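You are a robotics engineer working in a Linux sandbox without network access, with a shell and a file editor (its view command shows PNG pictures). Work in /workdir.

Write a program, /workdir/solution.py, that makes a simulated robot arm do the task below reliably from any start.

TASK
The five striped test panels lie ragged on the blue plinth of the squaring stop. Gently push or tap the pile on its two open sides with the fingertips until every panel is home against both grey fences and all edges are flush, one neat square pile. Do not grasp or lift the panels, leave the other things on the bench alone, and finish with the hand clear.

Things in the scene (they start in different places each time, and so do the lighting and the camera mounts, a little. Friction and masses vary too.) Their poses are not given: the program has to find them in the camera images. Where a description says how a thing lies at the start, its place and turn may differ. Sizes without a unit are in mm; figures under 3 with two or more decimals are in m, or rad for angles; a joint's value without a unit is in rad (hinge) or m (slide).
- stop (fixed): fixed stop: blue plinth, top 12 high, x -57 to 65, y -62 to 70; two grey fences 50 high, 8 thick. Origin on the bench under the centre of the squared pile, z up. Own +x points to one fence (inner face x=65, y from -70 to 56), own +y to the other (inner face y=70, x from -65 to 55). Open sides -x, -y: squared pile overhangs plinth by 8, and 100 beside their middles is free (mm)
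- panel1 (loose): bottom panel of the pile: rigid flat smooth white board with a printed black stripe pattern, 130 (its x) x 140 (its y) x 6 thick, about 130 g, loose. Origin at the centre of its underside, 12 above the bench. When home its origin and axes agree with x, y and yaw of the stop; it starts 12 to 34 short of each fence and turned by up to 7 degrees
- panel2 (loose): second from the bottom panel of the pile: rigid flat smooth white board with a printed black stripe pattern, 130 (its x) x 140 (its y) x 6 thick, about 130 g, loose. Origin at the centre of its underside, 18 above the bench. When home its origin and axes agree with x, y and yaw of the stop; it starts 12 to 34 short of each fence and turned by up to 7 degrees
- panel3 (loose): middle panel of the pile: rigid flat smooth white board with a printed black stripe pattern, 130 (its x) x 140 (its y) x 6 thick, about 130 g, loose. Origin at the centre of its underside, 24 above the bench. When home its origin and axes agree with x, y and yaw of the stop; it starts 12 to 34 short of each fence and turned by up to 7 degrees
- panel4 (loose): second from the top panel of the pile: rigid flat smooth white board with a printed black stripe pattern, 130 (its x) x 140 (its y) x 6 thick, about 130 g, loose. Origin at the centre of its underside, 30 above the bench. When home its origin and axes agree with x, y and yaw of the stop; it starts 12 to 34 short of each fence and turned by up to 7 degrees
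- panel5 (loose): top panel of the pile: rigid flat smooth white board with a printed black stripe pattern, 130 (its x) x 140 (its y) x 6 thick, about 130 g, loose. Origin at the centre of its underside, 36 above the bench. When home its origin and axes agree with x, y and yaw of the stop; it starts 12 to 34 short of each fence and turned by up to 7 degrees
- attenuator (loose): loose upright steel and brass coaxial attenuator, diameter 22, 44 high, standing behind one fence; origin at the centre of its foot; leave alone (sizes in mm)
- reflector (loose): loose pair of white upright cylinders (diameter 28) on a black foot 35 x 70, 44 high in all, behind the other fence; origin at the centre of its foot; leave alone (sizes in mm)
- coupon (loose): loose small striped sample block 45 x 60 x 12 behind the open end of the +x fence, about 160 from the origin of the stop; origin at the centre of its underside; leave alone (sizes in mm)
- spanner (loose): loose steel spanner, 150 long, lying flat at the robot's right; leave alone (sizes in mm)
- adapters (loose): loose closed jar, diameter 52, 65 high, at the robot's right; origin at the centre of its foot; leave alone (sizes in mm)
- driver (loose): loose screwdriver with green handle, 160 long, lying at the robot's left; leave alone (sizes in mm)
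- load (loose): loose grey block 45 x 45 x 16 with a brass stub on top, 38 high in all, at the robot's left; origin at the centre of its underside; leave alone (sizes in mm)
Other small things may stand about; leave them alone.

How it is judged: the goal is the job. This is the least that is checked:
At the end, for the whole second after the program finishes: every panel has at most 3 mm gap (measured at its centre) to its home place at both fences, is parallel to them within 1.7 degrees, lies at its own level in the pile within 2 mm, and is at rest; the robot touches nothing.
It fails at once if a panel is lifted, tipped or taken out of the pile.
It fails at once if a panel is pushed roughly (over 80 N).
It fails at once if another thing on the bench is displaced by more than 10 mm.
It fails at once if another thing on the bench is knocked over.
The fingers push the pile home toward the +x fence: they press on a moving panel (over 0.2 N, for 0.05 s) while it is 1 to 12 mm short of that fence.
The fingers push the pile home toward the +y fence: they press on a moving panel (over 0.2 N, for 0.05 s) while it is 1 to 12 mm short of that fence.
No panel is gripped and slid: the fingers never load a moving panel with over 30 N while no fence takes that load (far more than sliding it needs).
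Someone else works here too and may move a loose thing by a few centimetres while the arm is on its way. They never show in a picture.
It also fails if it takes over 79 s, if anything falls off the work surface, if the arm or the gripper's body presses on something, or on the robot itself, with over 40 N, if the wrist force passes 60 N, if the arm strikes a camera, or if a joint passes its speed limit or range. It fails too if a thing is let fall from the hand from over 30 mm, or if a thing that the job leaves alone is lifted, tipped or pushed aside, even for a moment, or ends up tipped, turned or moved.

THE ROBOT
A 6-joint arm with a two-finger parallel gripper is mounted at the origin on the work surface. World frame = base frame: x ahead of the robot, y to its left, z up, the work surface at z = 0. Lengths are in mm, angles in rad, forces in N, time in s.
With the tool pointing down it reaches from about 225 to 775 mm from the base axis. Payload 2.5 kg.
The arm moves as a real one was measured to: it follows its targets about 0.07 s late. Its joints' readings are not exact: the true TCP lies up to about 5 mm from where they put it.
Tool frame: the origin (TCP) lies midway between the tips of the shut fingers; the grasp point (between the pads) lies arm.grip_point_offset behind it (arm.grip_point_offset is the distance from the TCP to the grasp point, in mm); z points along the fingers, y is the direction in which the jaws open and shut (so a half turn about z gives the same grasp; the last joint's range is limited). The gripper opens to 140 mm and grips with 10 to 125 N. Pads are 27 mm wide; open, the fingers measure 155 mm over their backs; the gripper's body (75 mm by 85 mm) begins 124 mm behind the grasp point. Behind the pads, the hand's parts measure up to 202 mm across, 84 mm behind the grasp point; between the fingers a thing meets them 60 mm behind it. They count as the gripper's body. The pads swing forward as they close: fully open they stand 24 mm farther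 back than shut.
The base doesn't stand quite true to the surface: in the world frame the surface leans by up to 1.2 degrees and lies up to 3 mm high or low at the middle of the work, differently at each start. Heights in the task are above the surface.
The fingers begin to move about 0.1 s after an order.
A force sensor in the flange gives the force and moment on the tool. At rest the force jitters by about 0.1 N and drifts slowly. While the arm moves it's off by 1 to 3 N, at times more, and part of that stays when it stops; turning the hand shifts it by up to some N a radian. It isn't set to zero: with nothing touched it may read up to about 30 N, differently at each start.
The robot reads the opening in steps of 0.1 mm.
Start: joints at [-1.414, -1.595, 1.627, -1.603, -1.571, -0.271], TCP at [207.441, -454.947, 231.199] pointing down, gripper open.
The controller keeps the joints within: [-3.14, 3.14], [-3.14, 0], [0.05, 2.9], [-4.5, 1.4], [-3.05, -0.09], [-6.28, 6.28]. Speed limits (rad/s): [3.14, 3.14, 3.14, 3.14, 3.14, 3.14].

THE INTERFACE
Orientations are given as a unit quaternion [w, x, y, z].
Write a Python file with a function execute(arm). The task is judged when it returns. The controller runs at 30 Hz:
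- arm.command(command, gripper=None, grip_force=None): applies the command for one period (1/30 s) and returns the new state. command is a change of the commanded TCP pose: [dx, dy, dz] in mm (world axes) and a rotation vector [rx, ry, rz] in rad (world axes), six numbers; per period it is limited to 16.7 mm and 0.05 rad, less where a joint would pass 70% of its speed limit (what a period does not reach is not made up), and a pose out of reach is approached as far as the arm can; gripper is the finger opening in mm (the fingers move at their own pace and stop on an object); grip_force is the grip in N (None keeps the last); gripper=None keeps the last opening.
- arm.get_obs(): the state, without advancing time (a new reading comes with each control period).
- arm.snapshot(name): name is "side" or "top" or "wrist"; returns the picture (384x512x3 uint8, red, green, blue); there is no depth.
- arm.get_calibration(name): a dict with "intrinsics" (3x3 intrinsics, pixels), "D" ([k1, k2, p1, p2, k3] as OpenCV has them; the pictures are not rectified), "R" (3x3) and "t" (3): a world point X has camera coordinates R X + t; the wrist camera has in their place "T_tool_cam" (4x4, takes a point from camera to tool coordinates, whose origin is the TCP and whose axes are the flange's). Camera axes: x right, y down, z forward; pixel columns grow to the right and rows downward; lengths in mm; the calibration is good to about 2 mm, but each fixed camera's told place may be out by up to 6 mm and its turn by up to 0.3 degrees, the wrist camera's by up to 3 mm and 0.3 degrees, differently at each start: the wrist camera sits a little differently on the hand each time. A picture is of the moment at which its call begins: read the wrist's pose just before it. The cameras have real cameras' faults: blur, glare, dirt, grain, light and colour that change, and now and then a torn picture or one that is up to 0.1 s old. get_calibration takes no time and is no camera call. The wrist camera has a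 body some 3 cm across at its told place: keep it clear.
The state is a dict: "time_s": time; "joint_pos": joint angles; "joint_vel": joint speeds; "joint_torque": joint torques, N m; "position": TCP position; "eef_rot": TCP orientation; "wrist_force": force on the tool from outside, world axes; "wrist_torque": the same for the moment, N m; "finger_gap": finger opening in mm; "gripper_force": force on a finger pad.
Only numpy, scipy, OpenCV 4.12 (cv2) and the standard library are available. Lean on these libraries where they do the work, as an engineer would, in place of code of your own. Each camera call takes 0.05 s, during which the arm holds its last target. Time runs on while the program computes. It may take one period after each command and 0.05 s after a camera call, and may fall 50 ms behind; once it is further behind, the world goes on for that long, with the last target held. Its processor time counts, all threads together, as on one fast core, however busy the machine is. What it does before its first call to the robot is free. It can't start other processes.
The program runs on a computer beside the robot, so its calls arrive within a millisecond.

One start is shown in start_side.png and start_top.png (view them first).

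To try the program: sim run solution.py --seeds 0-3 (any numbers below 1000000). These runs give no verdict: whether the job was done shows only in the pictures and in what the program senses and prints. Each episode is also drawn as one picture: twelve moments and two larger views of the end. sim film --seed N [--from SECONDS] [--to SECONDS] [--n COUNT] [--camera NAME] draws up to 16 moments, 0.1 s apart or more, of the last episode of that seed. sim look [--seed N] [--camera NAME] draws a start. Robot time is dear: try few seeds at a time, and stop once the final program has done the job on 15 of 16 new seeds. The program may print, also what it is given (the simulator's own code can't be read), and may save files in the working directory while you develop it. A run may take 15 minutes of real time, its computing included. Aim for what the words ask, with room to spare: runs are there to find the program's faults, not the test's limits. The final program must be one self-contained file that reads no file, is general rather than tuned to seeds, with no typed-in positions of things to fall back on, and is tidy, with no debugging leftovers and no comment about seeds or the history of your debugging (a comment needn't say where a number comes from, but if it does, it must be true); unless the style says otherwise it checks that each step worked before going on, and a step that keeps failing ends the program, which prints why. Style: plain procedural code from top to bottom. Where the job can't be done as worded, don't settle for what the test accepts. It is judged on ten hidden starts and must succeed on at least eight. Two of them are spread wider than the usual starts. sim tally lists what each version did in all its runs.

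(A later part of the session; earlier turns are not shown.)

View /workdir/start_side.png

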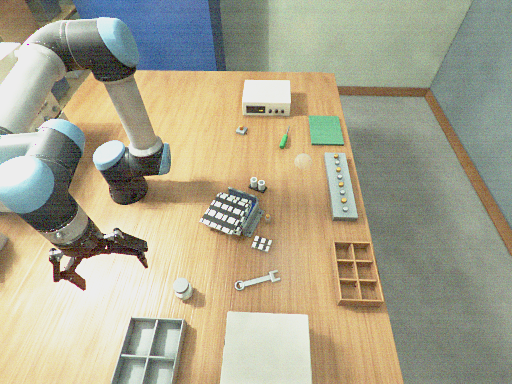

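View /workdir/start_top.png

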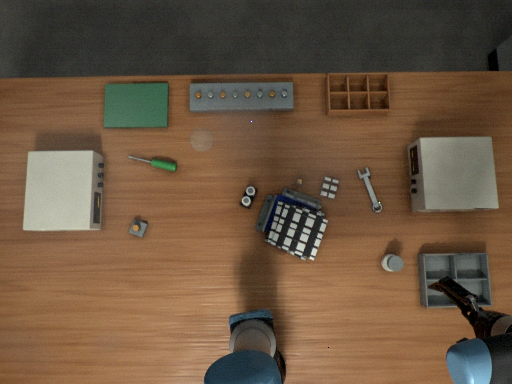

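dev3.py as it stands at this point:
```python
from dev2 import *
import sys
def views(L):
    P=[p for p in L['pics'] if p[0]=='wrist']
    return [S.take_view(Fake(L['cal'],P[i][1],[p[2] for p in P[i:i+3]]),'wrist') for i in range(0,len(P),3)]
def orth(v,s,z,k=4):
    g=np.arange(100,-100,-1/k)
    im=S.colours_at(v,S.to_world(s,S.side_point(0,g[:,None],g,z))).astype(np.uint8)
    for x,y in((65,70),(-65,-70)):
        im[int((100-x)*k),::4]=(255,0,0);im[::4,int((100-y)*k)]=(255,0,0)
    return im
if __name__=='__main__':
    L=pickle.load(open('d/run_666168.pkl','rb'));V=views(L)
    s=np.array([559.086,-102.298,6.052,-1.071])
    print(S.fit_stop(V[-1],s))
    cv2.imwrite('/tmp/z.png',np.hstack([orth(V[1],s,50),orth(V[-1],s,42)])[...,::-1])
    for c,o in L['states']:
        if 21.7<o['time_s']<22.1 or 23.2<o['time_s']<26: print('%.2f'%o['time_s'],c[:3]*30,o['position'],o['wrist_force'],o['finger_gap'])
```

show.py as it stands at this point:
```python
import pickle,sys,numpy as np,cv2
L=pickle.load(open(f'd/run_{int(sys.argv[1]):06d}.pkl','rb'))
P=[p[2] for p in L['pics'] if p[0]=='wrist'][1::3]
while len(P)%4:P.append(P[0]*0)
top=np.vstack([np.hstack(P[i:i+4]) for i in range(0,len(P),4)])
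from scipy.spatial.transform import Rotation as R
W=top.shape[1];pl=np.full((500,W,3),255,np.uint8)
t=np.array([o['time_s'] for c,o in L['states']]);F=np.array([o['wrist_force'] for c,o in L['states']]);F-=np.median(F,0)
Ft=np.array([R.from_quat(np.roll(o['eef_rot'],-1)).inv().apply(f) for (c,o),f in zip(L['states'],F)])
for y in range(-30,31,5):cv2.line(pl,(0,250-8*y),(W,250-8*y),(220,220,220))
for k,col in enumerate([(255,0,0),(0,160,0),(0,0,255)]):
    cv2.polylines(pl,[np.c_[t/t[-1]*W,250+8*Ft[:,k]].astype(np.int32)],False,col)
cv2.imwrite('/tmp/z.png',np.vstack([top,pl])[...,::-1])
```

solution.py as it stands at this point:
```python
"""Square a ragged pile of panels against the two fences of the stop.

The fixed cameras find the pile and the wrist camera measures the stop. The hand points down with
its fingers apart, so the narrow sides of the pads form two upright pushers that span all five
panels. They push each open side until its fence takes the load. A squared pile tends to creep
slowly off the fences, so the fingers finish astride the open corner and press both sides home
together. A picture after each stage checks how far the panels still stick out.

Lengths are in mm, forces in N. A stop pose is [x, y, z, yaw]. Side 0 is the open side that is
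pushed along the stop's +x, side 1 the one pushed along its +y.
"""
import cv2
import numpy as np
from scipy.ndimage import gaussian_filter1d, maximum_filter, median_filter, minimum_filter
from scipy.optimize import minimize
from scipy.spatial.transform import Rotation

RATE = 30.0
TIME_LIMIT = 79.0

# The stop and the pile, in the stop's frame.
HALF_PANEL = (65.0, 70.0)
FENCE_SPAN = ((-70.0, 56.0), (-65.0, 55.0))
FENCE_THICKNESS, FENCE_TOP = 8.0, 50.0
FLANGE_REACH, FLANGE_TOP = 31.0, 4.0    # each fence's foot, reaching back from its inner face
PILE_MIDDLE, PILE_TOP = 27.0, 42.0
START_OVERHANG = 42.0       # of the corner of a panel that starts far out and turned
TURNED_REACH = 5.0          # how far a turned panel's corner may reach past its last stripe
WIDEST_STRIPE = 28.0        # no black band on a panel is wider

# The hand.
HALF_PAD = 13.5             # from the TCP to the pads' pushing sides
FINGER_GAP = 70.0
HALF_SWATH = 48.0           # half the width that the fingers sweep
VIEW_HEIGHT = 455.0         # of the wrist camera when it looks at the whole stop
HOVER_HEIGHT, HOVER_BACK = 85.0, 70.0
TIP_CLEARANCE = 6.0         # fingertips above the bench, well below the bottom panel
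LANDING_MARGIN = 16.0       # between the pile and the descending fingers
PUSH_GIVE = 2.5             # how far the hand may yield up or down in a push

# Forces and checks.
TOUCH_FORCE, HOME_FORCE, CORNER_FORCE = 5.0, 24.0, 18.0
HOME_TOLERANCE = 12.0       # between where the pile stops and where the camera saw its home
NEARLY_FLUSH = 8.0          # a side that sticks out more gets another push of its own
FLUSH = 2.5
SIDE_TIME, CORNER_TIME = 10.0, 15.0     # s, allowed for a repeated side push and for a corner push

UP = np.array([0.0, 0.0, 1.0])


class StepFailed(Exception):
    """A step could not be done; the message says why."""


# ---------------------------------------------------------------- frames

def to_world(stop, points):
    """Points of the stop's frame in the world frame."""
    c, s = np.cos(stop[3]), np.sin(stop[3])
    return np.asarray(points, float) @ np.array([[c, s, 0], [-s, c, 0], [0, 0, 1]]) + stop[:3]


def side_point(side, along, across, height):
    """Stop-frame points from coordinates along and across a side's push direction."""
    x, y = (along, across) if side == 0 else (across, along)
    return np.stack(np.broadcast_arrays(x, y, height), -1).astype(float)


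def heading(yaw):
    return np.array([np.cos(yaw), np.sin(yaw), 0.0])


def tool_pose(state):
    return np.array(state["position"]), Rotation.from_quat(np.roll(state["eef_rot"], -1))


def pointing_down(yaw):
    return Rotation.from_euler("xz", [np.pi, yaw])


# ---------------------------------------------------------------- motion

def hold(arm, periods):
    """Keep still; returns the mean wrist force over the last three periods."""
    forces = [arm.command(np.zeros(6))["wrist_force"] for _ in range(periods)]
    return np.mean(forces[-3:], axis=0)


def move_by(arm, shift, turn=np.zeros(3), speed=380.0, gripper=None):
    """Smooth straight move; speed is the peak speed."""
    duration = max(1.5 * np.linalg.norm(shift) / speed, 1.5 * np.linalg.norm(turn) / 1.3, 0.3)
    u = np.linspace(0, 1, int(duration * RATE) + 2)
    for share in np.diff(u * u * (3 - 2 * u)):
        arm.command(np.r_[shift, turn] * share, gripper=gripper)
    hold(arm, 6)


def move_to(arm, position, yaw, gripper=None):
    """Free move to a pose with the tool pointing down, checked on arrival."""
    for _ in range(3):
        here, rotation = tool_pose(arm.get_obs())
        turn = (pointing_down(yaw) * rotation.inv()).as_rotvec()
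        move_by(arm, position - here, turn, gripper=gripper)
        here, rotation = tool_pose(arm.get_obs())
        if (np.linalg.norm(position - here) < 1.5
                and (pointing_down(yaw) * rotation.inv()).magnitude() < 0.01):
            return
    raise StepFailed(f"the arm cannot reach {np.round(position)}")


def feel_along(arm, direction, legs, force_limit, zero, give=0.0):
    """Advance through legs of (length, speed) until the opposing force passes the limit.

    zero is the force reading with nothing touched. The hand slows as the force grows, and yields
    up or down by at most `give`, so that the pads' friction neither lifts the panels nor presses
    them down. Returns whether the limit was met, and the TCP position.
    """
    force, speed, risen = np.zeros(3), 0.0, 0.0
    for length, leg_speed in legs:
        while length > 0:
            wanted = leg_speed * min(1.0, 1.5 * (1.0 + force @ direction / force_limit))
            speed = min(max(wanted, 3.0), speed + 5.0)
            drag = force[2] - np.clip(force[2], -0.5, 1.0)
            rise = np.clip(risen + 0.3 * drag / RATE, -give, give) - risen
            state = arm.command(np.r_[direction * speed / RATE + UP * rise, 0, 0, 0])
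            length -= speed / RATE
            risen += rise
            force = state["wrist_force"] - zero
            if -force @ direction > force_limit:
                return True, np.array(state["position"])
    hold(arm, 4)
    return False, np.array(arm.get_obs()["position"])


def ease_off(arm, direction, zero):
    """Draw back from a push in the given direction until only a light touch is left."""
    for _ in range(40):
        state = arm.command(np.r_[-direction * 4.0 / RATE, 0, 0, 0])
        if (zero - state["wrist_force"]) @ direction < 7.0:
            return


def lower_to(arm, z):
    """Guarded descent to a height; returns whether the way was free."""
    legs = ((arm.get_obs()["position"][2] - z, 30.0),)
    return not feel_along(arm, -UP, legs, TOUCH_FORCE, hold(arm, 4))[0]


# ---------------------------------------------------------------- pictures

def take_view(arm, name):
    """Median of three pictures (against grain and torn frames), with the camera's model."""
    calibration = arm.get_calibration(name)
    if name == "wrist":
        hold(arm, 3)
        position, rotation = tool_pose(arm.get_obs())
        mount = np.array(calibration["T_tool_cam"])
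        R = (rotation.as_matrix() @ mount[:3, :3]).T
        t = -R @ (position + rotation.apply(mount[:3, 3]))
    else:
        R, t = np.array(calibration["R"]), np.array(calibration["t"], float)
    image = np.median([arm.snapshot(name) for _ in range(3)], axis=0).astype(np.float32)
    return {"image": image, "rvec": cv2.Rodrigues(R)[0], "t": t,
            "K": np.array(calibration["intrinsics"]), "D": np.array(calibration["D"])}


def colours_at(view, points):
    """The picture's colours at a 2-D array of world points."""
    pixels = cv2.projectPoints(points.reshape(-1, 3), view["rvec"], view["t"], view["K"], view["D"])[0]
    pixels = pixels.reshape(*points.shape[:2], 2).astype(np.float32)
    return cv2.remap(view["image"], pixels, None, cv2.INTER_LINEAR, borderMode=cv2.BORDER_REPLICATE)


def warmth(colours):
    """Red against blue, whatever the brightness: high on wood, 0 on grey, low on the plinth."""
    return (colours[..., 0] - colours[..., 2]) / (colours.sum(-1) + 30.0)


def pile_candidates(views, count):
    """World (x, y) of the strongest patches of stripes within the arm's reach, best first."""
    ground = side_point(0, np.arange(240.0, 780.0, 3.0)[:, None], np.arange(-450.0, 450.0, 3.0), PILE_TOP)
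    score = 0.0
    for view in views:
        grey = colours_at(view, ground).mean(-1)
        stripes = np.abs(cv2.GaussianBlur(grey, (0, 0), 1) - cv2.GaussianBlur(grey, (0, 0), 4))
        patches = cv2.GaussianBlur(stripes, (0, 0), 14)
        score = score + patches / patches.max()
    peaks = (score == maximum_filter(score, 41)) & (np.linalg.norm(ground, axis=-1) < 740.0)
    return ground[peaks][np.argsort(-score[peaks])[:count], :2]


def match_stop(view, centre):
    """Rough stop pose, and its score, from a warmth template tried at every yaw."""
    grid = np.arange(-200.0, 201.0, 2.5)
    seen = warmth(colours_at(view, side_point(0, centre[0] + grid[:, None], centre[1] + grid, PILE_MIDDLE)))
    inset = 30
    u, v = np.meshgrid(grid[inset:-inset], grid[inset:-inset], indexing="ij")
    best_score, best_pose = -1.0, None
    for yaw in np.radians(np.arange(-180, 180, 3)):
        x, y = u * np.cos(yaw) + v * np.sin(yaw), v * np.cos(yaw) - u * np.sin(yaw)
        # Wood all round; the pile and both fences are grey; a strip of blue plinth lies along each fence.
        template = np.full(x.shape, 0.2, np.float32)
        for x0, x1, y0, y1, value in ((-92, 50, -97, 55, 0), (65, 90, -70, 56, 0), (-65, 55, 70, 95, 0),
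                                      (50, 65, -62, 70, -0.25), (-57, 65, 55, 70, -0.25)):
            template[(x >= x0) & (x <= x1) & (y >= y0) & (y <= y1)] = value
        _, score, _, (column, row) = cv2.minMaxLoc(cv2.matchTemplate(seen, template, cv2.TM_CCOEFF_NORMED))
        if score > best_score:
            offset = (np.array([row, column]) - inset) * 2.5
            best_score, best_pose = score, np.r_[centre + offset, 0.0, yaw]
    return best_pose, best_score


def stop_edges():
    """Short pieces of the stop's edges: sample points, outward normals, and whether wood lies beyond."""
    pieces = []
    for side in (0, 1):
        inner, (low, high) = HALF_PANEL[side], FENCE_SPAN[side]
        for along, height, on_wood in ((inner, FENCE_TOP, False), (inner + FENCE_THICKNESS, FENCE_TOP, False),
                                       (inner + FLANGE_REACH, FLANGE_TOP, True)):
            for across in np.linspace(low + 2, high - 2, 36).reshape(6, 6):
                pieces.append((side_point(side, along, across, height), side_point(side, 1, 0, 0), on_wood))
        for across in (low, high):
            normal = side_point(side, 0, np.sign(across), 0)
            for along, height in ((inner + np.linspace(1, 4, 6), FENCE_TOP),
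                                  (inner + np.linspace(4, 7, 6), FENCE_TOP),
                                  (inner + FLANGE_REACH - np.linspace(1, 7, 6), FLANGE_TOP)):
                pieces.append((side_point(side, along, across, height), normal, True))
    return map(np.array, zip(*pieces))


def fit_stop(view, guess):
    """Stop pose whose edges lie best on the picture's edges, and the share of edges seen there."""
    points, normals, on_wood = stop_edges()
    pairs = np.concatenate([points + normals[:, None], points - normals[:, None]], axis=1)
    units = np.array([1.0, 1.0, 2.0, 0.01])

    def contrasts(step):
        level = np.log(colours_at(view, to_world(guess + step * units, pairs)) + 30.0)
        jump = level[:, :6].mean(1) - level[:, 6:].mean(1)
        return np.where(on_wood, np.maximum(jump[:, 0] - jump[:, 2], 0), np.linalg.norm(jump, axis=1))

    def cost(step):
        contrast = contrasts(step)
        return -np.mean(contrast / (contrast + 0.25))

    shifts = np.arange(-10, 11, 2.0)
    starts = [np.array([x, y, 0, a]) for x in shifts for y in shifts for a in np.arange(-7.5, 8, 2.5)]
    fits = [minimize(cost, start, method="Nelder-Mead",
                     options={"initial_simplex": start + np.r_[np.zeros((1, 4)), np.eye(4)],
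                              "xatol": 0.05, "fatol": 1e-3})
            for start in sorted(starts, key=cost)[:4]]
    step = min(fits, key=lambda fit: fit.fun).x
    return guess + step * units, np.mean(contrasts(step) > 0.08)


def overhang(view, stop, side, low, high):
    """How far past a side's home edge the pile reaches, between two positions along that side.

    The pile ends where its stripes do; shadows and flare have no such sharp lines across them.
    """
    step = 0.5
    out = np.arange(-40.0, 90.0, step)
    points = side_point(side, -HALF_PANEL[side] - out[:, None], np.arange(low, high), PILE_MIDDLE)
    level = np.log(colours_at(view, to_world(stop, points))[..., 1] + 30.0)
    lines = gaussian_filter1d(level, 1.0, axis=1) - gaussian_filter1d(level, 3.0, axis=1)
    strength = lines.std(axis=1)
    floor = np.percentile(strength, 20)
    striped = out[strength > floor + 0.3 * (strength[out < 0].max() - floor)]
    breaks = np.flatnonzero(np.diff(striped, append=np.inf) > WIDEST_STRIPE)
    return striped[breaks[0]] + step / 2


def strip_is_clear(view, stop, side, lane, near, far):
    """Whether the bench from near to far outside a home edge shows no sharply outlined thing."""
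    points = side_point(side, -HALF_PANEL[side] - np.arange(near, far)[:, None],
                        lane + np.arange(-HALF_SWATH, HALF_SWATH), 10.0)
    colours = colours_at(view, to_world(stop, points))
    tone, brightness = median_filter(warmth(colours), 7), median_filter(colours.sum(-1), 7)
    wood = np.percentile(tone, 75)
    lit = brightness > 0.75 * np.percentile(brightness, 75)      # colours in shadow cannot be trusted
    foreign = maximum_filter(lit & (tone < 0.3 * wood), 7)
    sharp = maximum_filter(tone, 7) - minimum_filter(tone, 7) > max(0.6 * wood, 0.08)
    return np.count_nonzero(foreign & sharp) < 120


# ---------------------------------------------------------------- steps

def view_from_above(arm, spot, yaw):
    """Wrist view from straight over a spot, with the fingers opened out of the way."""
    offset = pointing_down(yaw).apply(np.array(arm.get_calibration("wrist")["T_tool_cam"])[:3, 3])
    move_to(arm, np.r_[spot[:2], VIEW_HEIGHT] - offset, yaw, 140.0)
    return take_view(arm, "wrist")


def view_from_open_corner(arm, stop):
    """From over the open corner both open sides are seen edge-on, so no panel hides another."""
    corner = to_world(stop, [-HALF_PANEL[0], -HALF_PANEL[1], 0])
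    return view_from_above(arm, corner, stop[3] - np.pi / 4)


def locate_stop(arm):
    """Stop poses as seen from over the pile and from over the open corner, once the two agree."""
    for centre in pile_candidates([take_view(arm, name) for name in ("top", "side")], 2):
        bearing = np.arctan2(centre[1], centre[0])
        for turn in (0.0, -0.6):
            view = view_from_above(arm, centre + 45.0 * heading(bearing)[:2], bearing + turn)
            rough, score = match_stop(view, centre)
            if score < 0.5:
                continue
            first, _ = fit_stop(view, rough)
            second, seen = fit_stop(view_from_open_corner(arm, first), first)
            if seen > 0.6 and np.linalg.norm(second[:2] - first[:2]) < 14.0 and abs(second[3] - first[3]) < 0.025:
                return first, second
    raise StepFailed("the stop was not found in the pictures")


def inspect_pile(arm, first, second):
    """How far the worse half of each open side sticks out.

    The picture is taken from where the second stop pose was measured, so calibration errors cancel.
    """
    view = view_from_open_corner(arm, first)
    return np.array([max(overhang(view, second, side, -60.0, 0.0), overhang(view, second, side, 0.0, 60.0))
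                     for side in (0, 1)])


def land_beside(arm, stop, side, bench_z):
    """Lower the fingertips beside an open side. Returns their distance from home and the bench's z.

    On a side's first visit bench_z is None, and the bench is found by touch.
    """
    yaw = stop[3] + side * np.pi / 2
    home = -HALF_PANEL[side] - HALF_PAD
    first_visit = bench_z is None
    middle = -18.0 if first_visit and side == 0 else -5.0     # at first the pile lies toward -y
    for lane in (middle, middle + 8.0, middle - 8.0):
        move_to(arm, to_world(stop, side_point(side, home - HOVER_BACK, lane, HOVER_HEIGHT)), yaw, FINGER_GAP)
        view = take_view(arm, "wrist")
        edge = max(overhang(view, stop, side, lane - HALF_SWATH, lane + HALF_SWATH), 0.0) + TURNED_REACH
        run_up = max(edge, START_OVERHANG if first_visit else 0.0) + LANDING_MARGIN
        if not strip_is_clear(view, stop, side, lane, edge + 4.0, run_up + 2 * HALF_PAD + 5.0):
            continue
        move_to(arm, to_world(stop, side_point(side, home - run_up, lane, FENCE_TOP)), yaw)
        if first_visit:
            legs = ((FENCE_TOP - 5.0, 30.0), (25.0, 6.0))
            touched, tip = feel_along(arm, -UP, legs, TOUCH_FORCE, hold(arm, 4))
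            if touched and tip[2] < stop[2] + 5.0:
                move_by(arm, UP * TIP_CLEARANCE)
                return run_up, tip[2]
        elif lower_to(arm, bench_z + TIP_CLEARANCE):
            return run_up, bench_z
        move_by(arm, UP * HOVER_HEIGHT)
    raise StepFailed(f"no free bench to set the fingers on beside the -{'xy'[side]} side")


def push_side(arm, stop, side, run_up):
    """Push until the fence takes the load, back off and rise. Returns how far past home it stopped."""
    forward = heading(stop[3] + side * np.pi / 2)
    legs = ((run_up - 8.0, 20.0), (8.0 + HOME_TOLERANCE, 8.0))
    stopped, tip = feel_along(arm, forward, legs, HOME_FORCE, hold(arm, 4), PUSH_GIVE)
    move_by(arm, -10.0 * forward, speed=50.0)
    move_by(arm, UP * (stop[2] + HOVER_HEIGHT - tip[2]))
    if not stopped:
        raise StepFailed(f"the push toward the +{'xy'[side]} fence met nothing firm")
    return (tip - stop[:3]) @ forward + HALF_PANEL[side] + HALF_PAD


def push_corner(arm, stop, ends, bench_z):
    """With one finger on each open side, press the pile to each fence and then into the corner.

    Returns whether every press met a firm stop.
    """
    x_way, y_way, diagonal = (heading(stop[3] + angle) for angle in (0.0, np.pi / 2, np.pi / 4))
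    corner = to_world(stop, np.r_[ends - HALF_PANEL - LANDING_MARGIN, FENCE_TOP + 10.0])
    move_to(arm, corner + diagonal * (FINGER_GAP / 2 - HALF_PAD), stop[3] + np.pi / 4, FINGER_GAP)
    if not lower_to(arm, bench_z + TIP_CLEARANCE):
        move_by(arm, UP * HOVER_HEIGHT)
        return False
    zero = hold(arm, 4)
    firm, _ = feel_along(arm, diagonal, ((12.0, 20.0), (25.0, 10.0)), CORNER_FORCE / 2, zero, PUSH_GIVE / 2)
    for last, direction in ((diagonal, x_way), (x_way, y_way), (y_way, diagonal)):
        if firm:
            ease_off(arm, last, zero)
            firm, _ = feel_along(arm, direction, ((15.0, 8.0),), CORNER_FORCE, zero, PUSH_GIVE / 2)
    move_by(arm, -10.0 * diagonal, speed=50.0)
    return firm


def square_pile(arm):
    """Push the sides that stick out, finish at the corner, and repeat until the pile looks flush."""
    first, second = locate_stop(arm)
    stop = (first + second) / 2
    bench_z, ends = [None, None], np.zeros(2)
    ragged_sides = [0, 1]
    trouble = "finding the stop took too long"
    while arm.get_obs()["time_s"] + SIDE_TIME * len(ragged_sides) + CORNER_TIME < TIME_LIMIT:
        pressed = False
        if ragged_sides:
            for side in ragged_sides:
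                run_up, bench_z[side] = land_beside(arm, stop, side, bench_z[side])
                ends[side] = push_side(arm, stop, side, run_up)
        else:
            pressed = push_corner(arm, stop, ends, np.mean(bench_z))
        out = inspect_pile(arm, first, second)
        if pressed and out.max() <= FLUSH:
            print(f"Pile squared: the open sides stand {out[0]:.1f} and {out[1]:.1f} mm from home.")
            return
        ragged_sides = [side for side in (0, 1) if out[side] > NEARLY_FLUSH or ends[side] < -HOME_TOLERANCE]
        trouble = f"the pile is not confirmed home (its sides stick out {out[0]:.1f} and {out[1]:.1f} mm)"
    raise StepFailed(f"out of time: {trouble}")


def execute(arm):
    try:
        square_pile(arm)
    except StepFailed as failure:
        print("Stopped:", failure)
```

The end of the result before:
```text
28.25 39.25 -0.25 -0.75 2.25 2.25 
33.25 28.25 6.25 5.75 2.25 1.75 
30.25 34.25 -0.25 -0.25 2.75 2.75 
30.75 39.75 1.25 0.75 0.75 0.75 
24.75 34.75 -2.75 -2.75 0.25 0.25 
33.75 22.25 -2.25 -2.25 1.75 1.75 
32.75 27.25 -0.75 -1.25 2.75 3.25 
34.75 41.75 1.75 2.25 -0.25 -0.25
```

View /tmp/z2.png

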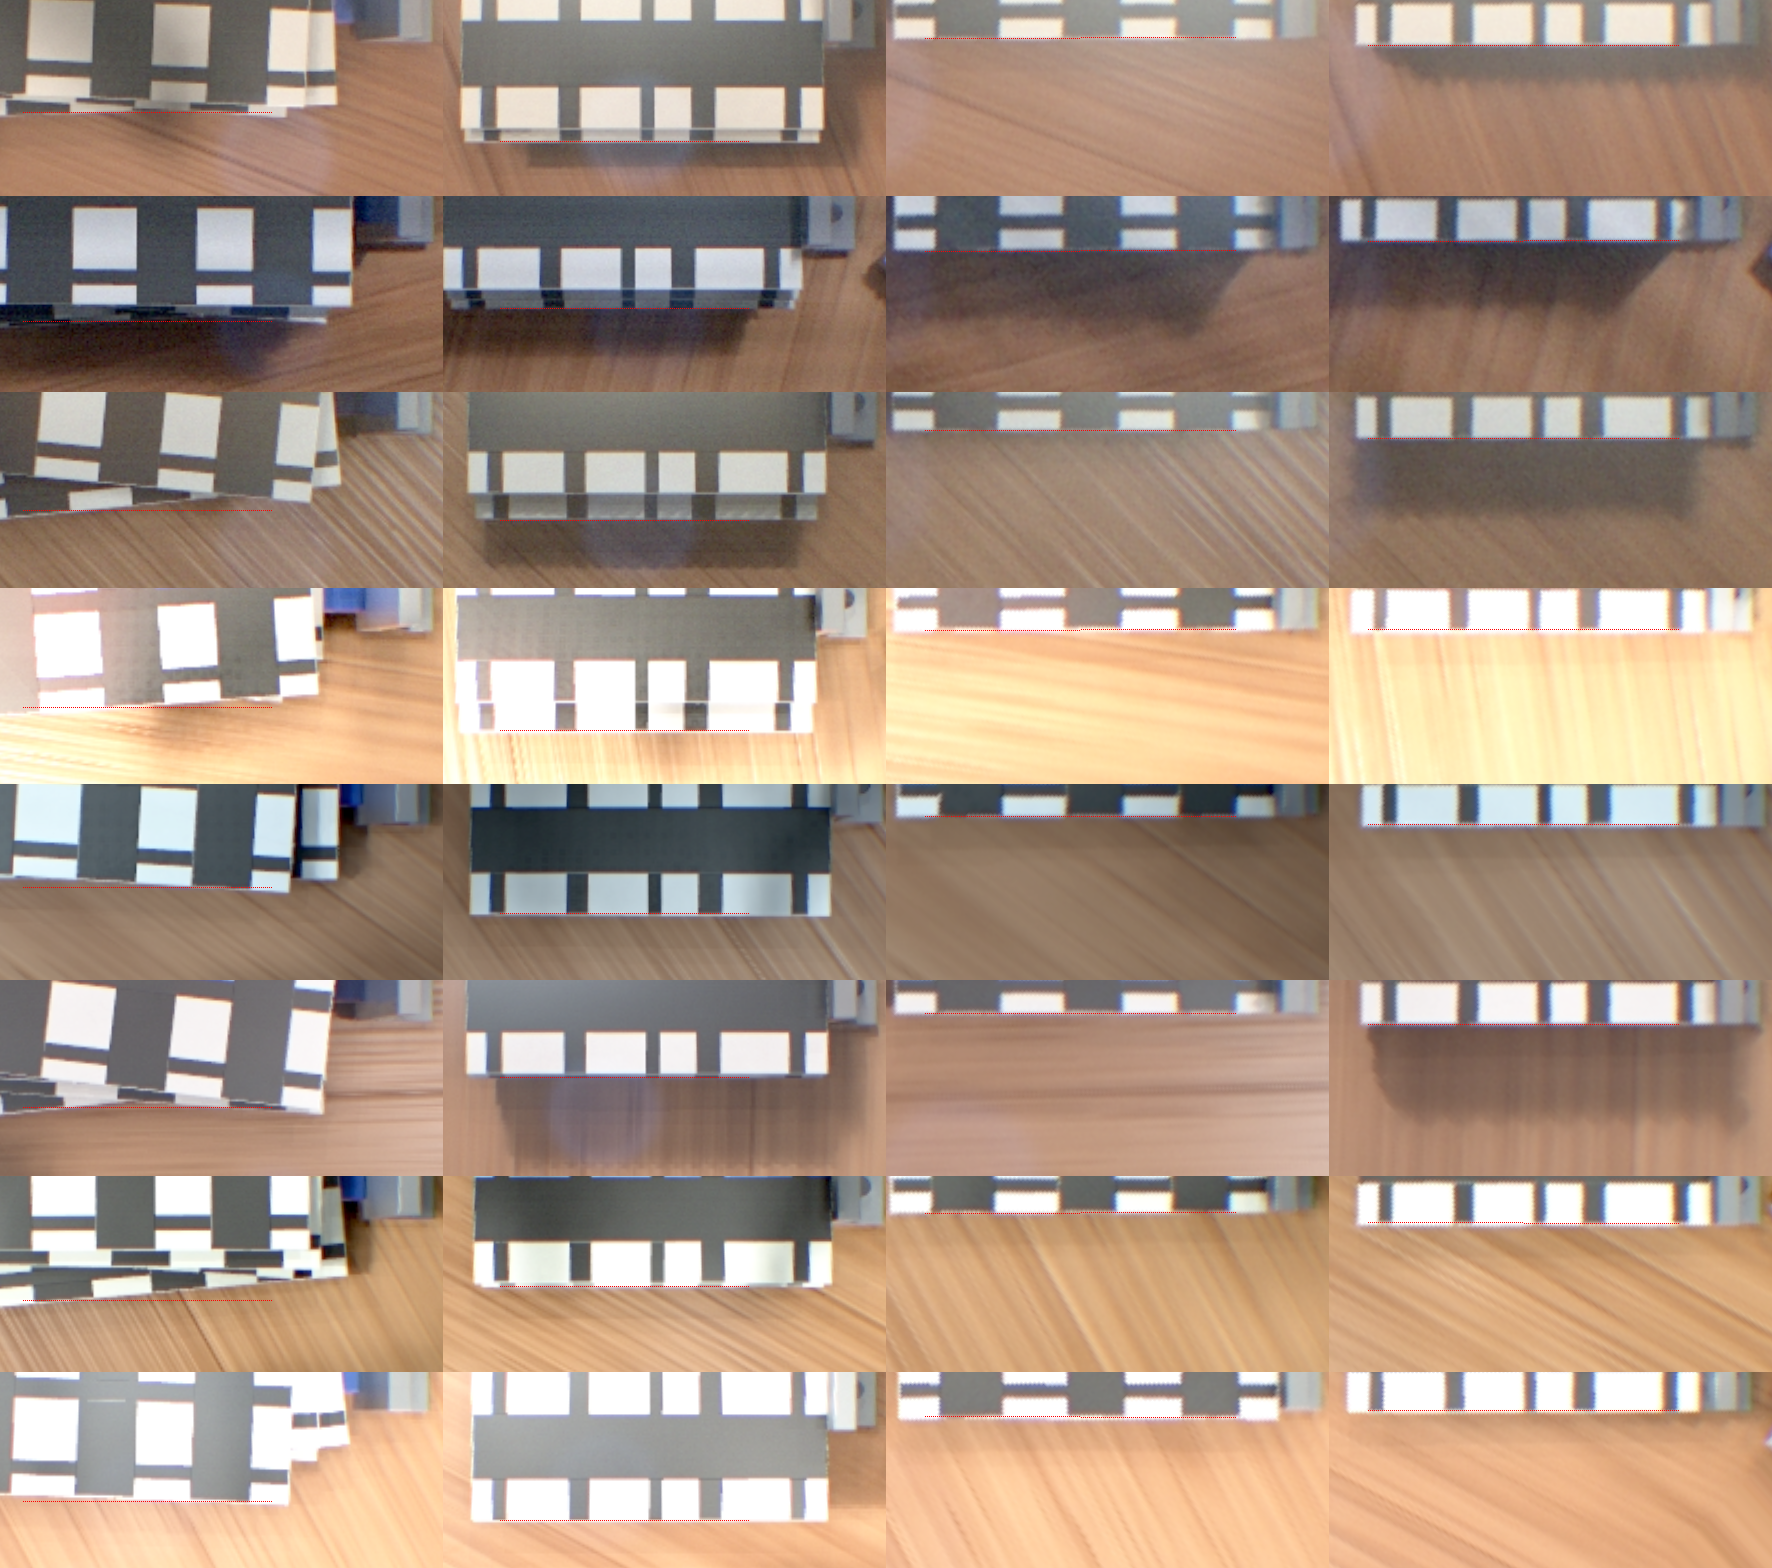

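```bash
cd /workdir; python3 - <<'E'
from dev3 import *
from scipy.ndimage import gaussian_filter1d as G
for f,s in ((279667,[480.25,40.33,3.67,-.361]),(760111,[565.3,97.25,-.6,.264]),(647484,[590.5,-17.2,1.4,-.795]),(430231,[491.2,24.3,-1.5,-.149]),(967508,[458.5,119.2,1.7,-.616]),(866957,[486,-122,2.6,.032]),(133315,[471.6,-109.7,-1.6,-1.054]),(666168,[559.086,-102.298,6.052,-1.071])):
    L=pickle.load(open(f'd/run_{f}.pkl','rb'));V=views(L);s=np.array(s);r=[]
    for i,side,rg in ((2,0,[(-66,30)]),(5 if f==760111 else 3,1,[(-53,43)]),(-1,0,[(-60,0),(0,60)]),(-1,1,[(-60,0),(0,60)])):
        for lo,hi in rg:
            e=S.overhang(V[i],s,side,lo,hi);out=np.arange(-40,90,.5)
            lv=np.log(S.colours_at(V[i],S.to_world(s,S.side_point(side,-S.HALF_PANEL[side]-out[:,None],np.arange(lo,hi),27.)))[...,1]+30)
            st=(G(lv,1,axis=1)-G(lv,3,axis=1)).std(1);fl=np.percentile(st,20)
            r.append((st[(out>e+6)&(out<e+30)].max()-fl)/(st[out<0].max()-fl))
    print(f,np.round(r,2))
E
sim run solution.py --seeds 3000-3003
```

```text
279667 [0.13 0.17 0.08 0.09 0.11 0.13]
760111 [0.14 0.19 0.1  0.2  0.11 0.14]
647484 [0.06 0.29 0.08 0.18 0.09 0.04]
430231 [0.22 0.12 0.04 0.05 0.11 0.1 ]
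967508 [0.02 0.05 0.01 0.07 0.02 0.04]
866957 [0.02 0.07 0.02 0.02 0.13 0.02]
133315 [0.08 0.11 0.06 0.03 0.11 0.07]
666168 [0.03 0.21 0.03 0.03 0.04 0.03]
seed 3000: ran (46.01 s, 0.41 s of it while the program computed)
  peaks (forces smoothed over 0.04 s; joint_speed as a share of its limit): {'wrist_N': 24.9, 'joint_speed': 0.48}
  printed:
    Pile squared: the open sides stand 0.8 and 0.8 mm from home.
seed 3001: ran (46.98 s, 0.38 s of it while the program computed)
  peaks (forces smoothed over 0.04 s; joint_speed as a share of its limit): {'wrist_N': 24.82, 'joint_speed': 0.46}
  printed:
    Pile squared: the open sides stand 0.2 and 1.2 mm from home.
seed 3002: ran (46.89 s, 0.46 s of it while the program computed)
  peaks (forces smoothed over 0.04 s; joint_speed as a share of its limit): {'wrist_N': 25.18, 'joint_speed': 0.51}
  printed:
    Pile squared: the open sides stand 0.8 and -0.2 mm from home.
seed 3003: ran (68.24 s, 0.41 s of it while the program computed)
  peaks (forces smoothed over 0.04 s; joint_speed as a share of its limit): {'wrist_N': 24.64, 'joint_speed': 0.48}
  printed:
    Stopped: out of time: the pile is not confirmed home (its sides stick out 7.2 and 0.2 mm)
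seed 3000 drawn, picture: /workdir/pics/film_29_3000.png
seed 3001 drawn, picture: /workdir/pics/film_29_3001.png
seed 3002 drawn, picture: /workdir/pics/film_29_3002.png
seed 3003 drawn, picture: /workdir/pics/film_29_3003.png
4 run
```

```bash
cd /workdir; sed 's/^        out = inspect_pile(arm, first, second)/&; print(first.tolist(), second.tolist(), ends, pressed, out, arm.get_obs()["time_s"])/' solution.py | cat - wrap.py > dev.py; sim run dev.py --seeds 3003 | tee /tmp/o; python3 show.py $(awk '/log/{print $2}' /tmp/o)
```

View /tmp/z.png

```text
seed 3003: ran (68.33 s, 0.38 s of it while the program computed)
  peaks (forces smoothed over 0.04 s; joint_speed as a share of its limit): {'wrist_N': 24.57, 'joint_speed': 0.48}
  printed:
    [480.73058820320045, 62.31270614758897, 1.8828127895607796, -0.09765960181344858] [482.5394171427273, 65.65058598588129, 3.833636027663392, -0.09673616336073954] [ 4.3242429 -1.0905458] False [ 5.25 -0.25] 31.8667
    [480.73058820320045, 62.31270614758897, 1.8828127895607796, -0.09765960181344858] [482.5394171427273, 65.65058598588129, 3.833636027663392, -0.09673616336073954] [ 4.3242429 -1.0905458] True [7.25 0.25] 43.55
    [480.73058820320045, 62.31270614758897, 1.8828127895607796, -0.09765960181344858] [482.5394171427273, 65.65058598588129, 3.833636027663392, -0.09673616336073954] [ 4.3242429 -1.0905458] True [ 7.25 -0.25] 55.2
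    [480.73058820320045, 62.31270614758897, 1.8828127895607796, -0.09765960181344858] [482.5394171427273, 65.65058598588129, 3.833636027663392, -0.09673616336073954] [ 4.3242429 -1.0905458] True [ 7.25 -0.25] 66.9833
    Stopped: out of time: the pile is not confirmed home (its sides stick out 7.2 and -0.2 mm)
    log 293711
seed 3003 drawn, picture: /workdir/pics/film_30_3003.png
1 run
```

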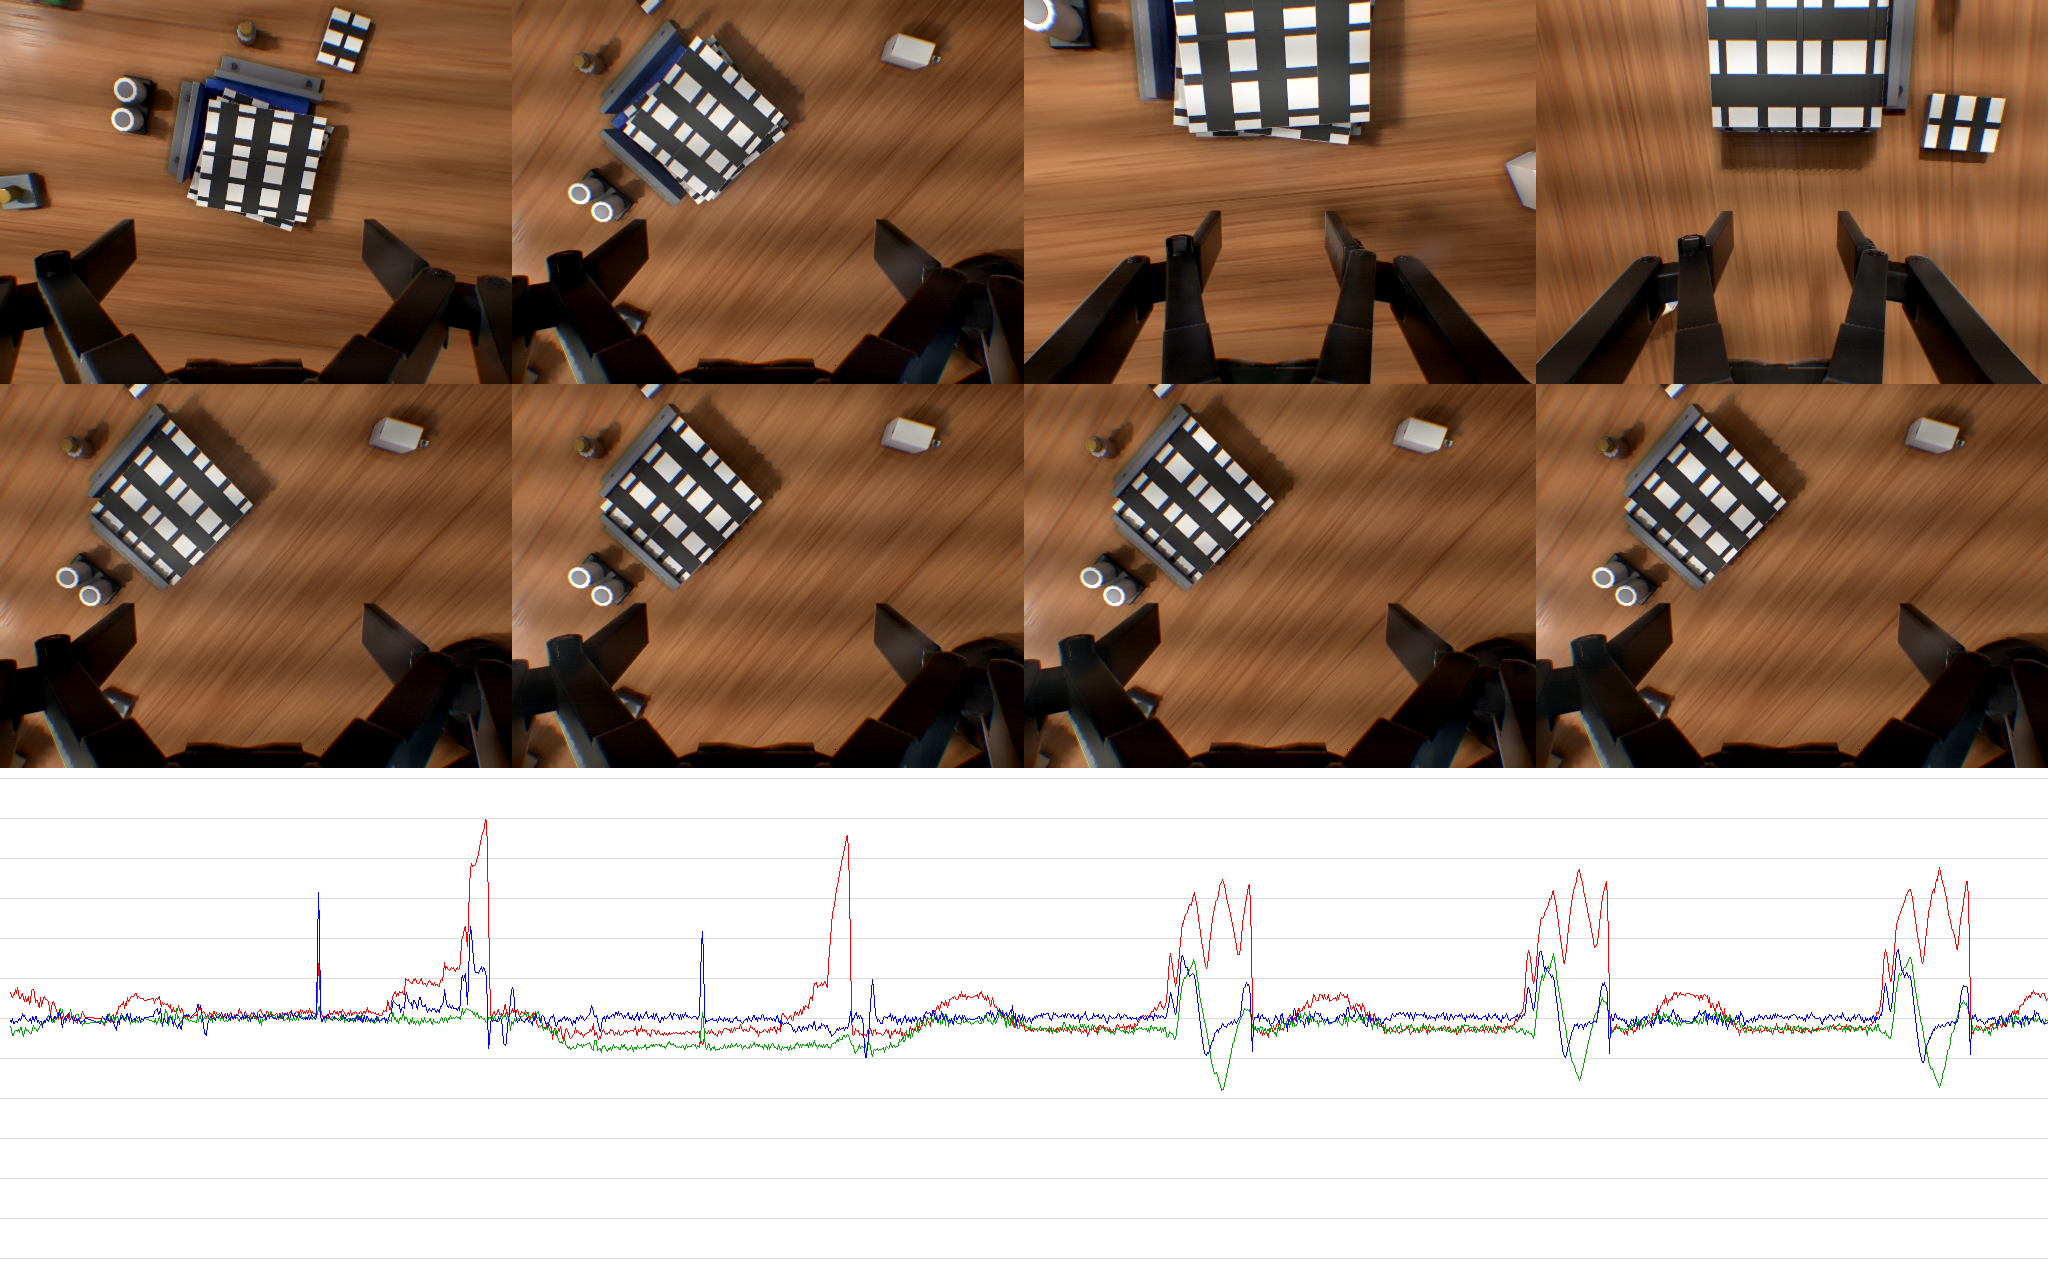

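```bash
cd /workdir; python3 - <<'E'
from dev3 import *
from scipy.ndimage import gaussian_filter1d as G
L=pickle.load(open(f'd/run_293711.pkl','rb'));V=views(L);s=np.array([482.539,65.65,3.83,-.096736])
R=[]
for v in V[4::3]:
    im=S.colours_at(v,S.to_world(s,S.side_point(0,np.arange(-50,-90,-1/9)[:,None],np.arange(-75,100,1/9)[None],27.)))
    R.append((255*(im/255)**.6).astype(np.uint8))
    for lo,hi in((-60,0),(0,60)):
        out=np.arange(-6,12,1.);lv=np.log(S.colours_at(v,S.to_world(s,S.side_point(0,-65-out[:,None],np.arange(lo,hi),27.)))[...,1]+30)
        print((G(lv,1,axis=1)-G(lv,3,axis=1)).std(1))
cv2.imwrite('/tmp/z2.png',np.vstack(R)[...,::-1])
E
```

View /tmp/z2.png

```text
[0.013 0.014 0.011 0.04  0.095 0.108 0.111 0.111 0.11  0.11  0.089 0.045
 0.021 0.022 0.02  0.018 0.013 0.017]
[0.013 0.013 0.015 0.028 0.069 0.079 0.079 0.079 0.079 0.079 0.06  0.022
 0.012 0.015 0.013 0.011 0.012 0.016]
[0.129 0.133 0.135 0.135 0.138 0.124 0.086 0.048 0.047 0.047 0.05  0.051
 0.038 0.023 0.017 0.012 0.008 0.005]
[0.095 0.097 0.095 0.097 0.096 0.08  0.043 0.029 0.027 0.028 0.033 0.045
 0.052 0.038 0.018 0.01  0.007 0.006]
```

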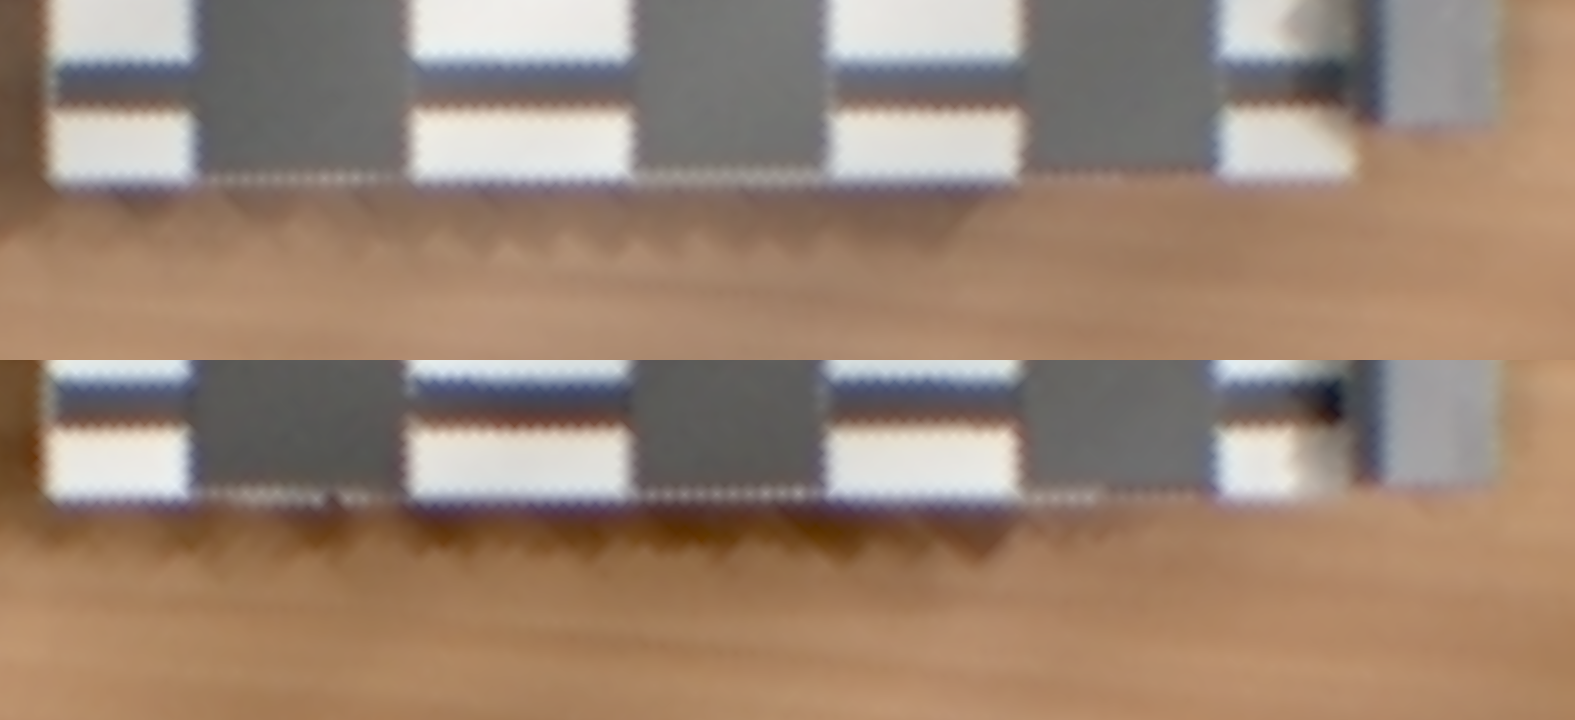

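```bash
cd /workdir; python3 - <<'E'
s=open('solution.py').read()
def rep(a,b):
    global s
    assert s.count(a)==1,a
    s=s.replace(a,b)
a=s.index('def overhang');b=s.index('def strip_is_clear')
s=s[:a]+'''def overhang(view, stop, side, low, high, squared):
    """How far past a side's home edge the pile reaches, between two positions along that side.

    The pile ends where its stripes do. In a ragged pile any strong lines count as stripes. In a
    squared one they must continue those of the top panel, which tells a dim panel from a shadow.
    """
    step = 0.5
    out = np.arange(-40.0, 90.0, step)
    points = side_point(side, -HALF_PANEL[side] - out[:, None], np.arange(low, high), PILE_MIDDLE)
    green = colours_at(view, to_world(stop, points))[..., 1]
    level = np.log(green + 30.0) if squared else green
    lines = gaussian_filter1d(level, 1.0, axis=1) - gaussian_filter1d(level, 3.0, axis=1)
    strength = lines @ lines[out < 0].mean(axis=0) if squared else lines.std(axis=1)
    floor = np.percentile(strength, 20)
    striped = out[strength > floor + 0.4 * (strength[out < 0].max() - floor)]
    breaks = np.flatnonzero(np.diff(striped, append=np.inf) > WIDEST_STRIPE)
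    return striped[breaks[0]] + step / 2


'''+s[b:]
rep('''    return np.array([max(overhang(view, second, side, -60.0, 0.0), overhang(view, second, side, 0.0, 60.0))
                     for side in (0, 1)])''','''    return np.array([max(overhang(view, second, side, low, low + 60.0, squared=True) for low in (-60.0, 0.0))
                     for side in (0, 1)])''')
a=s.index("        edge = max(overhang");b=s.index("            continue\n        move_to(arm, to_world(stop, side_point(side, home - run_up")
s=s[:a]+'''        edge = overhang(view, stop, side, lane - HALF_SWATH, lane + HALF_SWATH, squared=False)
        reach = max(edge + TURNED_REACH, START_OVERHANG)
        run_up = reach + LANDING_MARGIN
        if not strip_is_clear(view, stop, side, lane, reach + 4.0, run_up + 2 * HALF_PAD + 5.0):
'''+s[b:]
rep("NEARLY_FLUSH = 8.0  ","NEARLY_FLUSH = 10.0 ")
rep("HOVER_HEIGHT, HOVER_BACK = 85.0, 70.0","HOVER_HEIGHT, HOVER_BACK = 85.0, 80.0")
rep("SIDE_TIME, CORNER_TIME = 10.0, 15.0     # s, allowed for a repeated side push and for a corner push","SIDE_TIME, CORNER_TIME = 13.0, 16.0     # s, allowed for a side push and for a corner push")
open('solution.py','w').write(s)
E
python3 - <<'E'
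from dev3 import *
from scipy.ndimage import gaussian_filter1d as G
for f,s in ((293711,[482.539,65.65,3.83,-.096736]),(279667,[480.25,40.33,3.67,-.361]),(760111,[565.3,97.25,-.6,.264]),(647484,[590.5,-17.2,1.4,-.795]),(430231,[491.2,24.3,-1.5,-.149]),(967508,[458.5,119.2,1.7,-.616]),(866957,[486,-122,2.6,.032]),(133315,[471.6,-109.7,-1.6,-1.054]),(666168,[559.086,-102.298,6.052,-1.071])):
    L=pickle.load(open(f'd/run_{f}.pkl','rb'));V=views(L);s=np.array(s);r=[];E=[];y=5 if f==760111 else 3
    for i,side,rg,sq in ((2,0,[(-66,30)],0),(y,1,[(-53,43)],0),(y,1,[(-60,0)],1),(-1,0,[(-60,0),(0,60)],1),(-1,1,[(-60,0),(0,60)],1)):
        for lo,hi in rg:
            e=S.overhang(V[i],s,side,lo,hi,sq);out=np.arange(-40,90,.5);E.append(e)
            lv=S.colours_at(V[i],S.to_world(s,S.side_point(side,-S.HALF_PANEL[side]-out[:,None],np.arange(lo,hi),27.)))[...,1]
            if sq: lv=np.log(lv+30)
            l=G(lv,1,axis=1)-G(lv,3,axis=1);st=l@l[out<0].mean(0) if sq else l.std(1);fl=np.percentile(st,20)
            r.append((st[(out>e+(2 if sq else 6))&(out<e+30)].max()-fl)/(st[out<0].max()-fl))
    print(f,np.array(E),np.round(r,2))
E
```

```text
293711 [32.75 26.75 22.75  0.25 -0.25 -0.25 -0.25] [0.01 0.05 0.23 0.03 0.03 0.03 0.01]
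279667 [28.25 39.25 39.25 -0.25 -0.75  1.75  2.25] [0.11 0.09 0.13 0.1  0.09 0.08 0.05]
760111 [26.75 20.75 27.75  5.75  5.25  1.75  1.75] [0.07 0.36 0.09 0.09 0.11 0.06 0.07]
647484 [30.25 33.25 33.25 -0.25 -0.25  2.75  2.75] [0.06 0.13 0.21 0.07 0.14 0.05 0.04]
430231 [30.25 39.75 39.25  0.25  0.25  0.75  0.75] [0.21 0.16 0.09 0.03 0.03 0.08 0.04]
967508 [24.75 34.75 34.75 -2.75 -2.75  0.25  0.25] [0.02 0.09 0.03 0.03 0.06 0.04 0.06]
866957 [33.75 20.75 22.25 -2.75 -2.25  1.75  1.75] [0.02 0.05 0.03 0.02 0.01 0.05 0.  ]
133315 [32.75 27.25 25.25 -0.75 -1.75  2.75  2.75] [0.09 0.09 0.1  0.1  0.11 0.1  0.11]
666168 [34.75 41.75 41.75  1.75  1.75 -0.25 -0.25] [0.03 0.21 0.14 0.03 0.08 0.07 0.05]
```

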